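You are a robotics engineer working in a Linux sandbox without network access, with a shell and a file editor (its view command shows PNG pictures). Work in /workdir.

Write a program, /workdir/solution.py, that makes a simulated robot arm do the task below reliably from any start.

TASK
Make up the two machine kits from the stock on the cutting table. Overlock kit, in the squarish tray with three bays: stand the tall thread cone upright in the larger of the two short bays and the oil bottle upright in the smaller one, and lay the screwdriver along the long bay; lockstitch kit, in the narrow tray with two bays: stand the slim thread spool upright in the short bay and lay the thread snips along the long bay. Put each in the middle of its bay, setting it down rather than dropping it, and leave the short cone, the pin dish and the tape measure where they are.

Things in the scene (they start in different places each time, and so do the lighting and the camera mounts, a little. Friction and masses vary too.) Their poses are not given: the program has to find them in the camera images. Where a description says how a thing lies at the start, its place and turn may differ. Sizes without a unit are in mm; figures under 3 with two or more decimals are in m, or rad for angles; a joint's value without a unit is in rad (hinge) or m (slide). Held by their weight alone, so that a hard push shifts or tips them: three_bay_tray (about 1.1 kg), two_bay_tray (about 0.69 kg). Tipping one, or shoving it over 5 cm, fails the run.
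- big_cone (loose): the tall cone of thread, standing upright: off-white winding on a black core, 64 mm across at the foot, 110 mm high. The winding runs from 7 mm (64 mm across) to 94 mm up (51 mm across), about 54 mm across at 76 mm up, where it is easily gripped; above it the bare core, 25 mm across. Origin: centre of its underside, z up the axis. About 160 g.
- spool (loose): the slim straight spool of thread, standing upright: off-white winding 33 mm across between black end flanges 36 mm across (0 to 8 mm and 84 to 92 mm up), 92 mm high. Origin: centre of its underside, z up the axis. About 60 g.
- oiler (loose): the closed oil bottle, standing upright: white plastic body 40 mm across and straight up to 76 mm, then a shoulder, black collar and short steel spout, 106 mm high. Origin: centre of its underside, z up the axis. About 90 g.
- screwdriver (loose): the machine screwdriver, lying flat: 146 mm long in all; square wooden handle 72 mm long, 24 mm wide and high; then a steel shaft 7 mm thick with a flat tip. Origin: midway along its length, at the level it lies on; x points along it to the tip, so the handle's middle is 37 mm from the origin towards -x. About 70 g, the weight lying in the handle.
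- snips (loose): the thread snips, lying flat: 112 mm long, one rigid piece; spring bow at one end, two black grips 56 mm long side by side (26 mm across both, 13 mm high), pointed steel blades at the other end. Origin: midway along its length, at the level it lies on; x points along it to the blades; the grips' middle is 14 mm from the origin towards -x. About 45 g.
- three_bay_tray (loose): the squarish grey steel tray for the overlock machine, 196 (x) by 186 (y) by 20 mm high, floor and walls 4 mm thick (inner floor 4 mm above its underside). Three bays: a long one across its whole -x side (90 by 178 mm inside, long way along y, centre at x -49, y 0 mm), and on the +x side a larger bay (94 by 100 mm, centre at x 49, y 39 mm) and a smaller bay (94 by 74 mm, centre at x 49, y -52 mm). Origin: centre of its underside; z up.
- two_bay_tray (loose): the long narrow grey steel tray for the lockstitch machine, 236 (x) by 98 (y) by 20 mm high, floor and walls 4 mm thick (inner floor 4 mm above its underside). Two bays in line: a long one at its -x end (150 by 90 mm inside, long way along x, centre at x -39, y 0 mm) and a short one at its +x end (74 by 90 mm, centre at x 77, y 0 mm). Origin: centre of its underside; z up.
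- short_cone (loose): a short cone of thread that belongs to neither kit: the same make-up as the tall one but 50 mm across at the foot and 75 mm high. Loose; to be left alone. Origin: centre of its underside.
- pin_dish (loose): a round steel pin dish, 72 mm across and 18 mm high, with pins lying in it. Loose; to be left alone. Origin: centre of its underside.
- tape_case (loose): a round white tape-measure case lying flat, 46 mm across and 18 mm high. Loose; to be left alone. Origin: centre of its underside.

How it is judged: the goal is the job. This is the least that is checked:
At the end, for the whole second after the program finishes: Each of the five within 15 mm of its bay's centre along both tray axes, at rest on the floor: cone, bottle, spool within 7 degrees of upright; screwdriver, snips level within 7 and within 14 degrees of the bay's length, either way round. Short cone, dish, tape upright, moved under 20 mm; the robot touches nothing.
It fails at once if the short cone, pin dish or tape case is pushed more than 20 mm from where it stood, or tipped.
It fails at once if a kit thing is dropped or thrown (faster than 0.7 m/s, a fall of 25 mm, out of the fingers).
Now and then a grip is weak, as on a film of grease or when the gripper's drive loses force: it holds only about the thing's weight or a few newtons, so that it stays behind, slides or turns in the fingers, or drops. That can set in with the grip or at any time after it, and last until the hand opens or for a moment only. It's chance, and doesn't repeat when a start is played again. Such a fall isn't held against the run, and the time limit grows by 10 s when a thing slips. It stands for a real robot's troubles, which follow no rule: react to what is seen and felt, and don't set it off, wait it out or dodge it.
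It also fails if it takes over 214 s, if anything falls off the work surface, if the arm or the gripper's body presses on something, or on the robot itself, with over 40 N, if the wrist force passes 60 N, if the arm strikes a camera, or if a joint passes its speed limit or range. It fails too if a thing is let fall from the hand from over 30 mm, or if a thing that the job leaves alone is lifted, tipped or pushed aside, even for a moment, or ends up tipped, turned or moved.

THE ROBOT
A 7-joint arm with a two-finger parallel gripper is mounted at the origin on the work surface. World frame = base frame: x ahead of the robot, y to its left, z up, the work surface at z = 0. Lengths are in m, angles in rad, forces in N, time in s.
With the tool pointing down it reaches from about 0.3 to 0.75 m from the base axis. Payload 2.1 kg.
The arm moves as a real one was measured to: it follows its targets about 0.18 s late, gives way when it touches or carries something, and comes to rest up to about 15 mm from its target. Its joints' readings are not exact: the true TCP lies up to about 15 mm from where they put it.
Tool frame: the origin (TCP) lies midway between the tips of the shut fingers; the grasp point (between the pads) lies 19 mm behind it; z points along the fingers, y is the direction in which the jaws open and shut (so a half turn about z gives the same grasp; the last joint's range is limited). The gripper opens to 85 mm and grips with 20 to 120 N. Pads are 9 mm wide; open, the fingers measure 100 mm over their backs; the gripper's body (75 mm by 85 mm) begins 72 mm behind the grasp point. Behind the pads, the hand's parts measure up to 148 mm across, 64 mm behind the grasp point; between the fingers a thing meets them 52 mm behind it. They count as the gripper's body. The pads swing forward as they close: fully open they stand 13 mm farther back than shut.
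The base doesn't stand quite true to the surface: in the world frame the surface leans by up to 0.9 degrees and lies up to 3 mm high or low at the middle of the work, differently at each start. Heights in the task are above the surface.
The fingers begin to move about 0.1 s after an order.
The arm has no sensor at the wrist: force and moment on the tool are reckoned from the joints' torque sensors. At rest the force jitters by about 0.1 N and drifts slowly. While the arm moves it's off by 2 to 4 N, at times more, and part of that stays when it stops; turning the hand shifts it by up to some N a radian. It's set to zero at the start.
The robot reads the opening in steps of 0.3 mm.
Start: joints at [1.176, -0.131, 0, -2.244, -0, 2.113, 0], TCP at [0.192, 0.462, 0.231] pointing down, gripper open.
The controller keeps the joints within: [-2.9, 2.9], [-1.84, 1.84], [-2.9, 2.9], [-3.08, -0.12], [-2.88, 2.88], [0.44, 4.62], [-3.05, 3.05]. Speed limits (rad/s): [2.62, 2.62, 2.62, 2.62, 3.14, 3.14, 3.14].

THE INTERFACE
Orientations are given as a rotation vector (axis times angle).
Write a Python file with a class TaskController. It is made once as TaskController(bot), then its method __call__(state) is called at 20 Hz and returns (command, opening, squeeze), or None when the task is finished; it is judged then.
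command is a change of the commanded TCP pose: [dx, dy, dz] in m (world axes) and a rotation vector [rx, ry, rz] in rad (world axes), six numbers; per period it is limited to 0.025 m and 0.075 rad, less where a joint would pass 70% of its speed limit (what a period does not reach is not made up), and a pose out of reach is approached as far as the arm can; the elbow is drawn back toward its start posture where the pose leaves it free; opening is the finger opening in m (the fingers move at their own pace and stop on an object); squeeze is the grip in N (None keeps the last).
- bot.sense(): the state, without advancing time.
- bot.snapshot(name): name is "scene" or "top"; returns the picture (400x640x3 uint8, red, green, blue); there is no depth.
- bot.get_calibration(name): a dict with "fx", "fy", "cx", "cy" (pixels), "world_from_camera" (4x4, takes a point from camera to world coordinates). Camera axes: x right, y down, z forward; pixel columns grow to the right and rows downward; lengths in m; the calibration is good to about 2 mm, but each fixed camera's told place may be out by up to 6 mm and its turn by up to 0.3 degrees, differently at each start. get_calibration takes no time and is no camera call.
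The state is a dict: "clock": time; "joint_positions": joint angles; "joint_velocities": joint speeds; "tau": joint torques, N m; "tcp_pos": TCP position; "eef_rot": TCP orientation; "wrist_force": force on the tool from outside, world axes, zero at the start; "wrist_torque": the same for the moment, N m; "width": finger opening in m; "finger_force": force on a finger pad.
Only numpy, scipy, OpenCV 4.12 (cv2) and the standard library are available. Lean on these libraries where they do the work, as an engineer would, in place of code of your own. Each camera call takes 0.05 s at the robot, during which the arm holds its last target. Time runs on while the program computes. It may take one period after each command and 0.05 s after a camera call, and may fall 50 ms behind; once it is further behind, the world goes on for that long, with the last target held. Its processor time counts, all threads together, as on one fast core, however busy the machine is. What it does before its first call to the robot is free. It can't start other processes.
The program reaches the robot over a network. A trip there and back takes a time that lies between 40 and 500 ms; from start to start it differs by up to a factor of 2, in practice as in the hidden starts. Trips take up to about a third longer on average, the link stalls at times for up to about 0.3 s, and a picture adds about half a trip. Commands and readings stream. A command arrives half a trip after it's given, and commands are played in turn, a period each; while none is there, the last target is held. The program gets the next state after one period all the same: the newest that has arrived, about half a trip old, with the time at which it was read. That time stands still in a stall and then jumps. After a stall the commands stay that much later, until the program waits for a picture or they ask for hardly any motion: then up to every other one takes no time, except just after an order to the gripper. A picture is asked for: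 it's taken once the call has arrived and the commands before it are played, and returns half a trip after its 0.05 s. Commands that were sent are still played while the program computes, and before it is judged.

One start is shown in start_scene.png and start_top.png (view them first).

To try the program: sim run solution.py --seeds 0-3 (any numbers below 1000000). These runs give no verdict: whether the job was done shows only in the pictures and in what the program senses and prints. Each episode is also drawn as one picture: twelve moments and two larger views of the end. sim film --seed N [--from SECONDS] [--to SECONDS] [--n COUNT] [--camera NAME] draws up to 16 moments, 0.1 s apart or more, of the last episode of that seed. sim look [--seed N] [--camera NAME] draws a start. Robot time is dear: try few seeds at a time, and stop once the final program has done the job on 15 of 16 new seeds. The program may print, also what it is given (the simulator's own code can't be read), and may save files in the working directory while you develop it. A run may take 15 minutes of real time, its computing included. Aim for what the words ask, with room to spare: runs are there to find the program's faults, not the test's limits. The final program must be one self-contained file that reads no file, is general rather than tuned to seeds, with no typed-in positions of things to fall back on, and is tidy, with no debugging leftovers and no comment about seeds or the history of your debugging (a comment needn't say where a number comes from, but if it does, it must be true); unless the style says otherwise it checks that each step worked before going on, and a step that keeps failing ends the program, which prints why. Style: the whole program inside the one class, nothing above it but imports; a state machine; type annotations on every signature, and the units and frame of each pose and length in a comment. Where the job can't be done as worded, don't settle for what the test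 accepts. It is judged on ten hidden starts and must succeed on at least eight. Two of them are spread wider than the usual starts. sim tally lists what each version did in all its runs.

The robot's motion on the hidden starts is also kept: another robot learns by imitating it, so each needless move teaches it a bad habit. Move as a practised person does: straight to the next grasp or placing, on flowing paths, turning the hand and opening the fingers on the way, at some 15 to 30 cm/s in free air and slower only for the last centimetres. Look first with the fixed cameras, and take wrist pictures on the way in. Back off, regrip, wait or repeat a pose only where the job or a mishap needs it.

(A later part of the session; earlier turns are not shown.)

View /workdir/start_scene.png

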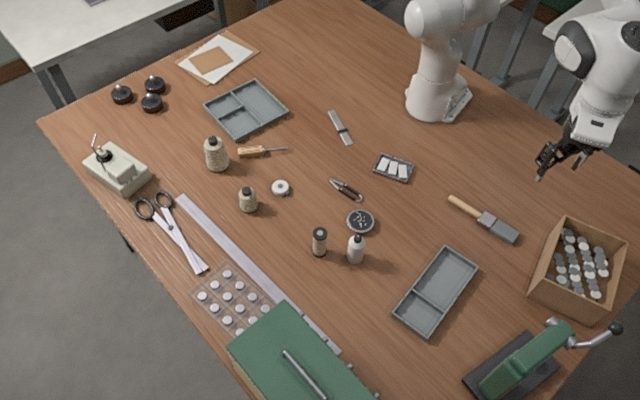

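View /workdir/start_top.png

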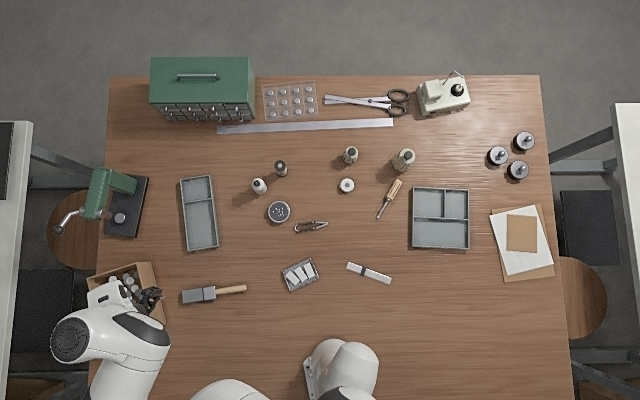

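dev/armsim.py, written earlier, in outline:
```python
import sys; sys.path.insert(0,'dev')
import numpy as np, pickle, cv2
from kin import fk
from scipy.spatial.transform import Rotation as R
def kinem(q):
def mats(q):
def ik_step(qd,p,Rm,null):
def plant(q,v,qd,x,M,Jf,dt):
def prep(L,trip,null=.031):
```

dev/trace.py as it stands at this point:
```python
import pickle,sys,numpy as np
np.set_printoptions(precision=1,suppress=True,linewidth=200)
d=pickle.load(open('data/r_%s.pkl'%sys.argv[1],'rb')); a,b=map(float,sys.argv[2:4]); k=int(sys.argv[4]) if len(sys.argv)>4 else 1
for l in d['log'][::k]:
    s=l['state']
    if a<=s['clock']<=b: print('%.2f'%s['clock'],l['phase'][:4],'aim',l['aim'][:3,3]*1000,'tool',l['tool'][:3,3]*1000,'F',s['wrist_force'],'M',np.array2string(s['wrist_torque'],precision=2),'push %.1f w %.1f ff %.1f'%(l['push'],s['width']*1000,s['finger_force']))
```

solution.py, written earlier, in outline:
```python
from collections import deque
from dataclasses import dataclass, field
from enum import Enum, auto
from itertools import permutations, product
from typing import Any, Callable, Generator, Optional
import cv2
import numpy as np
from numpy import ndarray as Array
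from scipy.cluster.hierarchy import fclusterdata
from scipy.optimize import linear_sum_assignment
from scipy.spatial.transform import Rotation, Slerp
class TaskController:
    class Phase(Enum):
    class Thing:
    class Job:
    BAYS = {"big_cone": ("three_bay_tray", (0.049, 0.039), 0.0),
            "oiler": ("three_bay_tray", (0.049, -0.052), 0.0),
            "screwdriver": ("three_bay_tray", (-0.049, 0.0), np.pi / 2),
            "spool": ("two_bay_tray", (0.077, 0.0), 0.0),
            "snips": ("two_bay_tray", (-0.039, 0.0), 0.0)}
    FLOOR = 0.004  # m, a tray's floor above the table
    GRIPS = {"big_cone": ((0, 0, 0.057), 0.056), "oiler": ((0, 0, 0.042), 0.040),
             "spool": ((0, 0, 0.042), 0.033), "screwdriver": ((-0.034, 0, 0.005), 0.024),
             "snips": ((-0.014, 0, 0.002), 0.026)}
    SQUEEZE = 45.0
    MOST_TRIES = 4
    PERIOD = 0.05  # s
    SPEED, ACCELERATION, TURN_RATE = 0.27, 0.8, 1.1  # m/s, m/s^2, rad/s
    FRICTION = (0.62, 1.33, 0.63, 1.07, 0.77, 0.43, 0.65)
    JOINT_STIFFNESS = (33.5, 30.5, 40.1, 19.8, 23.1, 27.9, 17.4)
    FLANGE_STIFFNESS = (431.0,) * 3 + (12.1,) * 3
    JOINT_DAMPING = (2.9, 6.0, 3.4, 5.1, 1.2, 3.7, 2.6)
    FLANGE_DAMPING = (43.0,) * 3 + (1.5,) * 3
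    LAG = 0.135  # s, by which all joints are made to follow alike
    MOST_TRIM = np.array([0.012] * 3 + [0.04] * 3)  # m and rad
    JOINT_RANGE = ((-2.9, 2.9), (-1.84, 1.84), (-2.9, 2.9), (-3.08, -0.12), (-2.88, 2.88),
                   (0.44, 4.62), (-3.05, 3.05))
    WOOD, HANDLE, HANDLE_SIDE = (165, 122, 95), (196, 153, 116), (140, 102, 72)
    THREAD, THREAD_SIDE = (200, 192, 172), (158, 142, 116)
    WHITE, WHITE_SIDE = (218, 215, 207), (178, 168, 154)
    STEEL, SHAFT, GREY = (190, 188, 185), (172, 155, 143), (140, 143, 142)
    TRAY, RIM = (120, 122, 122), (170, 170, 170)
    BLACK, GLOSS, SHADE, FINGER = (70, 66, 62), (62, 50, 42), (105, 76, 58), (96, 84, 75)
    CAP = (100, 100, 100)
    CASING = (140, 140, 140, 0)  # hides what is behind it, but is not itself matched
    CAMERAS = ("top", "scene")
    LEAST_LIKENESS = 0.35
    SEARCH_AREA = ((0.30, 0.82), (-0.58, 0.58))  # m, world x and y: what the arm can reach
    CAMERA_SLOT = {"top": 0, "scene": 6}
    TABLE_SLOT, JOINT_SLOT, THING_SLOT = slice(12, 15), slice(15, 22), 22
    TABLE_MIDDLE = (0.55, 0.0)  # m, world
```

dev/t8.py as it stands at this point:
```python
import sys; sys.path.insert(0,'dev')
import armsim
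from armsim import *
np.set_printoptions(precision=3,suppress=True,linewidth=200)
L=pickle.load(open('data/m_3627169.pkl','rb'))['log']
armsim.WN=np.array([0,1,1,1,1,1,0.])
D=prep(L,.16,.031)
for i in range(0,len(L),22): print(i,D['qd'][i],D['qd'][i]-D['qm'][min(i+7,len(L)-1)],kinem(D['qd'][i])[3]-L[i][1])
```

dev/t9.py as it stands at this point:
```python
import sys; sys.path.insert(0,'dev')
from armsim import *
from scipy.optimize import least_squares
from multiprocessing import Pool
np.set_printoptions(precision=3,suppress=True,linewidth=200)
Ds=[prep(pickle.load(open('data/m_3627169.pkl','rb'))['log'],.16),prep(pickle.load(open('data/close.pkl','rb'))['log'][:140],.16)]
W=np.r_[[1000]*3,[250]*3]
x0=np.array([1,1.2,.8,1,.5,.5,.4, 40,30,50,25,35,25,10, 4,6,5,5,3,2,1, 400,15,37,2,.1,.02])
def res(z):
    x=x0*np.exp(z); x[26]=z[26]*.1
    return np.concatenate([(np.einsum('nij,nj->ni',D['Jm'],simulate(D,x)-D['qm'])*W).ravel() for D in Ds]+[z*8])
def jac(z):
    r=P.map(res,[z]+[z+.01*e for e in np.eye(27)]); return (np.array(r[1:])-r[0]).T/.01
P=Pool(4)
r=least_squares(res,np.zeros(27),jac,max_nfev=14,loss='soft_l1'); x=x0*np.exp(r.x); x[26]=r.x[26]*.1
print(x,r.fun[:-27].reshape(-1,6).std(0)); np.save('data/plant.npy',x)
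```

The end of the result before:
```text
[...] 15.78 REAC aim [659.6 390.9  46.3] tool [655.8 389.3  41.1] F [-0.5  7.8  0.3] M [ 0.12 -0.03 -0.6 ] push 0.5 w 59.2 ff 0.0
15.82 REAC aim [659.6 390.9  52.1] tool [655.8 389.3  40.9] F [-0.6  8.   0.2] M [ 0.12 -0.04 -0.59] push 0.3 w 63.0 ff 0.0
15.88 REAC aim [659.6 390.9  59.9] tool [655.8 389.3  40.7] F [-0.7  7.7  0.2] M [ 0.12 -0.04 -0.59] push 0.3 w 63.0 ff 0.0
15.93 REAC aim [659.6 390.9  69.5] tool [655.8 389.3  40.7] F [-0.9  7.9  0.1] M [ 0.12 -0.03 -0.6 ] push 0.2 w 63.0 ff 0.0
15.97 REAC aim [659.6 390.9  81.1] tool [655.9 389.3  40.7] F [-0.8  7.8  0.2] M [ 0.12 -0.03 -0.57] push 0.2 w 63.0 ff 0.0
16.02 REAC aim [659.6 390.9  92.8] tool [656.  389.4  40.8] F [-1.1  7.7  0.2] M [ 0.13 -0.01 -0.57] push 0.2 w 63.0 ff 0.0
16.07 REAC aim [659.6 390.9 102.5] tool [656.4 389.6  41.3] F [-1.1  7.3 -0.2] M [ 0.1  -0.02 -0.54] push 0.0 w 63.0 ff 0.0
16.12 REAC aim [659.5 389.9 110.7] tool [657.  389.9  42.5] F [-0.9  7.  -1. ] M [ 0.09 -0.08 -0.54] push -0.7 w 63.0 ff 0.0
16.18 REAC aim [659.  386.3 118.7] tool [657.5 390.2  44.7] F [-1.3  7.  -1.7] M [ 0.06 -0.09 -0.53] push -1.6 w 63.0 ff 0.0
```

```bash
cd /workdir; export OPENBLAS_NUM_THREADS=1; cat > dev/t11.py <<'E'
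import sys; sys.path.insert(0,'dev')
from armsim import *
import armsim
from scipy.optimize import least_squares
from multiprocessing import Pool
np.set_printoptions(precision=3,suppress=True,linewidth=200)
def load(k,trip):
    d=pickle.load(open(f'data/r_{k}.pkl','rb'))['log'][:-1]
    L=[(l['state'],l['sent'][:3,3],R.from_matrix(l['sent'][:3,:3]).as_rotvec(),0) for l in d]
    D=prep(L,trip); w=np.ones(len(L))
    for i,l in enumerate(d):
        if l['phase']=='RELEASE': w[max(i-12,0):i+14]=0
        if l['phase']=='GRIP' and l['thing'] in('snips',): w[i:i+12]=0
    D['w']=w; print('null err',np.abs(D['qd'][:-8]-D['qm'][8:]).mean(0)); return D
Ds=[load(610055,.16),load(328042,.19),prep(pickle.load(open('data/m_3627169.pkl','rb'))['log'],.16)]; Ds[2]['w']=np.ones(len(Ds[2]['c']))
W=np.r_[[1000]*3,[250]*3]
x0=np.load('data/plant.npy')
def res(z):
    x=x0*np.exp(z); x[26]=x0[26]+z[26]*.1; out=[]
    for D in Ds:
        e=np.einsum('nij,nj->ni',D['Jm'],simulate(D,x)-D['qm'])*W
        v=np.gradient(D['qm'],axis=0); v=np.einsum('nij,nj->ni',D['Jm'],v)*W
        if D is not Ds[2]:
            num=np.convolve((e*v).sum(1),np.ones(15),'same'); den=np.convolve((v*v).sum(1),np.ones(15),'same')+20
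            e=e-v*(num/den)[:,None]
        out.append((e*D['w'][:,None]).ravel())
    return np.concatenate(out+[z*10])
def jac(z):
    r=P.map(res,[z]+[z+.01*e for e in np.eye(27)]); return (np.array(r[1:])-r[0]).T/.01
P=Pool(4); print(res(np.zeros(27))[:-27].reshape(-1,6).std(0))
r=least_squares(res,np.zeros(27),jac,max_nfev=14,loss='soft_l1'); x=x0*np.exp(r.x); x[26]=x0[26]+r.x[26]*.1
print(x0,x,r.fun[:-27].reshape(-1,6).std(0),sep='\n'); np.save('data/plant2.npy',x)
E
python3 dev/t11.py; python3 dev/trace.py 610055 5.6 7.5
sed -i "s#^src=.*#src=open('solution.py').read()#; s#^exec(compile.*#import sys; sys.path.insert(0,'.'); from solution import *#" dev/vtest.py;  python3 dev/t10.py 'data/[mr]_*.pkl'
```

```text
null err [0.013 0.026 0.012 0.033 0.022 0.019 0.027]
null err [0.008 0.03  0.008 0.034 0.021 0.02  0.034]
[0.981 2.132 1.202 0.543 0.745 0.676]
[  0.617   1.327   0.63    1.073   0.767   0.43    0.652  33.537  30.452  40.068  19.832  23.12   27.881  17.408   2.934   6.023   3.43    5.149   1.187   3.744   2.61  431.01   12.131  43.026
   1.505   0.092   0.057]
[  0.693   1.34    0.664   1.155   0.827   0.425   0.492  32.817  32.336  40.566  22.149  27.889  25.657  10.86    4.415   5.879   3.959   5.675   2.435   2.449   1.599 415.291  12.204  34.514
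   1.367   0.058   0.067]
[0.789 2.043 0.958 0.399 0.499 0.594]
5.64 REAC aim [578.2  38.6 113.6] tool [574.8  41.1 139.3] F [-0.7 -0.2 -0.1] M [-0.06  0.14  0.04] push 0.1 w 69.9 ff 0.0
5.68 REAC aim [578.2  38.6 103.2] tool [574.9  41.1 139.3] F [-0.8 -0.4  0. ] M [-0.08  0.16  0.04] push 0.2 w 69.9 ff 0.0
5.73 REAC aim [578.2  38.6  93.9] tool [575.1  41.1 139.3] F [-0.8 -0.4  0.4] M [-0.09  0.15  0.04] push 0.6 w 69.9 ff 0.0
5.78 REAC aim [578.2  38.6  85.9] tool [575.7  41.3 139.1] F [-0.9 -0.1  0.3] M [-0.03  0.18  0.04] push 0.7 w 69.9 ff 0.0
5.83 REAC aim [578.2  38.6  79. ] tool [576.8  41.3 138.1] F [-1.   0.5  0.3] M [0.05 0.19 0.03] push 0.7 w 69.9 ff 0.0
5.89 REAC aim [578.2  38.6  73.1] tool [578.3  41.1 135.4] F [-0.2  0.2  1. ] M [0.   0.05 0.01] push 1.0 w 69.9 ff 0.0
5.93 REAC aim [578.2  38.6  67.9] tool [579.2  40.6 132.1] F [-0.1 -0.1  1.1] M [-0.08  0.05  0.02] push 1.4 w 69.9 ff 0.0
5.99 REAC aim [578.2  38.6  63.5] tool [580.   40.  125.2] F [0.2 0.6 1.8] M [ 0.08  0.04 -0.01] push 1.4 w 69.9 ff 0.0
6.03 REAC aim [578.2  38.6  59.6] tool [580.3  39.7 118.7] F [0.2 0.9 0.9] M [ 0.15  0.02 -0.04] push 1.4 w 69.9 ff 0.0
6.08 REAC aim [578.2  38.6  56.4] tool [580.2  39.5 109.7] F [ 0.1  1.5 -0.5] M [ 0.2   0.   -0.05] push 0.1 w 69.9 ff 0.0
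6.13 REAC aim [578.2  38.6  53.6] tool [579.8  39.3 100. ] F [-0.1  0.2 -0.9] M [-0.01  0.01 -0.01] push -0.9 w 69.9 ff 0.0
6.19 REAC aim [578.2  38.6  51.2] tool [579.1  39.1  88.7] F [ 1.  -0.1 -0.2] M [-0.02 -0.13 -0.04] push -0.7 w 69.9 ff 0.0
6.23 REAC aim [578.2  38.6  48.9] tool [578.6  39.   81.1] F [ 0.9 -0.8 -0.8] M [-0.15 -0.13 -0.01] push -0.7 w 69.9 ff 0.0
6.29 REAC aim [578.2  38.6  47.3] tool [578.   39.   71.7] F [ 0.9  0.5 -0.9] M [ 0.08 -0.14 -0.05] push -1.0 w 69.9 ff 0.0
6.33 REAC aim [578.2  38.6  45.7] tool [577.7  39.   66. ] F [ 0.9  1.  -0.7] M [ 0.17 -0.12 -0.06] push -0.8 w 69.9 ff 0.0
6.38 REAC aim [578.2  38.6  44.1] tool [577.3  39.   60.3] F [ 1.2  0.6 -0. ] M [ 0.11 -0.15 -0.06] push -0.4 w 69.9 ff 0.0
6.43 REAC aim [578.2  38.6  44.1] tool [577.1  38.9  55.9] F [0.8 0.4 0.1] M [ 0.07 -0.08 -0.04] push 0.0 w 69.9 ff 0.0
6.48 REAC aim [578.2  38.6  44.1] tool [577.1  38.7  52.4] F [0.5 0.6 0.5] M [ 0.11 -0.03 -0.05] push 0.3 w 69.9 ff 0.0
6.54 GRIP aim [578.2  38.6  44.1] tool [577.2  38.5  49.5] F [0.3 0.4 0.4] M [ 0.08 -0.   -0.03] push 0.4 w 69.9 ff 0.0
6.58 CARR aim [577.9  38.5  46.1] tool [577.7  37.6  43.5] F [0.2 0.8 0.6] M [ 0.15  0.03 -0.03] push 1.6 w 69.9 ff 0.0
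7.22 CARR aim [577.9  38.5  49.9] tool [577.8  37.7  43.5] F [-0.5  1.3  0.3] M [ 0.18  0.11 -0.05] push 1.4 w 38.4 ff 45.9
7.28 CARR aim [577.9  38.5  55.6] tool [577.8  37.7  43.5] F [-0.1  1.3 -0.1] M [ 0.17  0.05 -0.04] push -0.2 w 38.4 ff 45.9
7.33 CARR aim [577.9  38.5  63.4] tool [577.8  37.6  43.5] F [-0.4  1.4  0.4] M [ 0.2   0.08 -0.04] push -0.2 w 38.4 ff 45.8
7.38 CARR aim [577.9  38.5  73. ] tool [577.8  37.7  43.5] F [-0.1  1.3  0.4] M [ 0.17  0.07 -0.03] push 0.1 w 38.4 ff 45.8
7.42 CARR aim [577.9  38.5  84.6] tool [577.9  37.7  43.5] F [-0.3  1.2  0.2] M [ 0.15  0.07 -0.04] push -0.0 w 38.4 ff 45.8
7.48 CARR aim [577.9  38.5  97.3] tool [577.9  37.7  43.5] F [ 0.1  1.  -0.4] M [ 0.11 -0.   -0.04] push -0.5 w 38.4 ff 45.9
cap/hand offset [ 0.21 -0.34  0.13 -0.  ]
[-0.9   1.08  0.66 -4.23 -1.42 -0.09 -1.53 -3.29 -0.22  3.86  0.52 -1.81  1.6   5.04  7.82  1.45  1.53  4.1  -2.96 11.29 -1.37 -0.01]
    ('top', True) [[ 0.11  0.16  0.13  0.09  0.02 -0.25  0.05 -0.27]
 [-0.16 -0.01 -0.05 -0.    0.06 -0.02  0.04  0.09]]
    ('scene', True) [[ 0.13  0.04 -0.11 -0.05 -0.08]
 [-0.13  0.09  0.05  0.04  0.06]]
    ('scene', False) [[ 0.2   0.07 -0.05  0.24 -0.15 -0.1   0.22  0.04 -0.23]
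 [-0.1   0.03  0.09 -0.07 -0.26  0.12  0.3   0.03 -0.2 ]]
[-2.81 -2.46 -0.26  2.84 -4.02  1.57 -0.67  0.89 -0.84 -1.55  2.03  0.59  0.2  -4.72  0.36  4.1   1.26  2.99 -5.7   8.49 -0.24  0.03]
    ('top', True) [[-0.    0.17  0.03  0.01 -0.1  -0.12  0.04  0.  ]
 [-0.17 -0.03  0.06  0.02  0.39 -0.14 -0.01 -0.  ]]
    ('scene', True) [[ 0.1  -0.01 -0.1  -0.08]
 [-0.18 -0.05  0.08  0.1 ]]
    ('scene', False) [[ 0.06  0.06 -0.02  0.17  0.04 -0.03  0.07  0.   -0.21]
 [ 0.03 -0.07  0.13 -0.11 -0.25 -0.05  0.46  0.01  0.11]]
[-3.41 -1.99 -0.1   3.93 -3.59  1.04 -0.94  0.52 -0.77 -0.78  2.69  0.76 -0.79 -4.63 -0.79  0.88  3.08  5.28 -3.75  4.15 -0.69  0.02]
    ('top', True) [[-0.06  0.25  0.16 -0.57 -0.3  -0.14  0.35]
 [-0.52 -0.19 -0.1  -0.09  0.05  0.34  0.35]]
    ('scene', True) [[ 0.2   0.18  0.09  0.12 -0.3  -0.03 -0.2  -0.02]
 [-0.03  0.02 -0.36  0.17 -0.15  0.24 -0.05  0.2 ]]
    ('scene', False) [[ 0.2   0.11 -0.52  0.08  0.04 -0.02 -0.02  0.31 -0.52  0.34 -0.25 -0.03]
 [ 0.09 -0.18  0.01 -0.35  0.   -0.08  0.11  0.18  0.3  -0.44 -0.24  0.39]]
[-0.64  0.61  0.17 -4.41 -1.49 -1.68 -2.08 -3.82  0.05  3.1   1.05 -2.84  1.17  4.37  8.    0.46  2.29  4.91 -3.88  8.07 -0.6  -0.03]
    ('top', True) [[ 0.02 -0.12  0.25 -0.09  0.13  0.2  -0.13]
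 [-0.13 -0.19  0.01  0.08 -0.04  0.25 -0.07]]
    ('scene', True) [[-0.13 -0.33 -0.02  0.04 -0.06  0.4  -0.42  0.03  0.4 ]
 [ 0.34  0.07 -0.24  0.01 -0.19 -0.15 -0.07 -0.13  0.33]]
    ('scene', False) [[ 0.32  0.08 -0.04 -0.41 -0.07  0.59 -0.39  0.13 -0.29  0.35  0.27]
 [-0.01  0.23  0.13  0.05 -0.17  0.15 -0.41  0.01 -0.2   0.01  0.36]]
```

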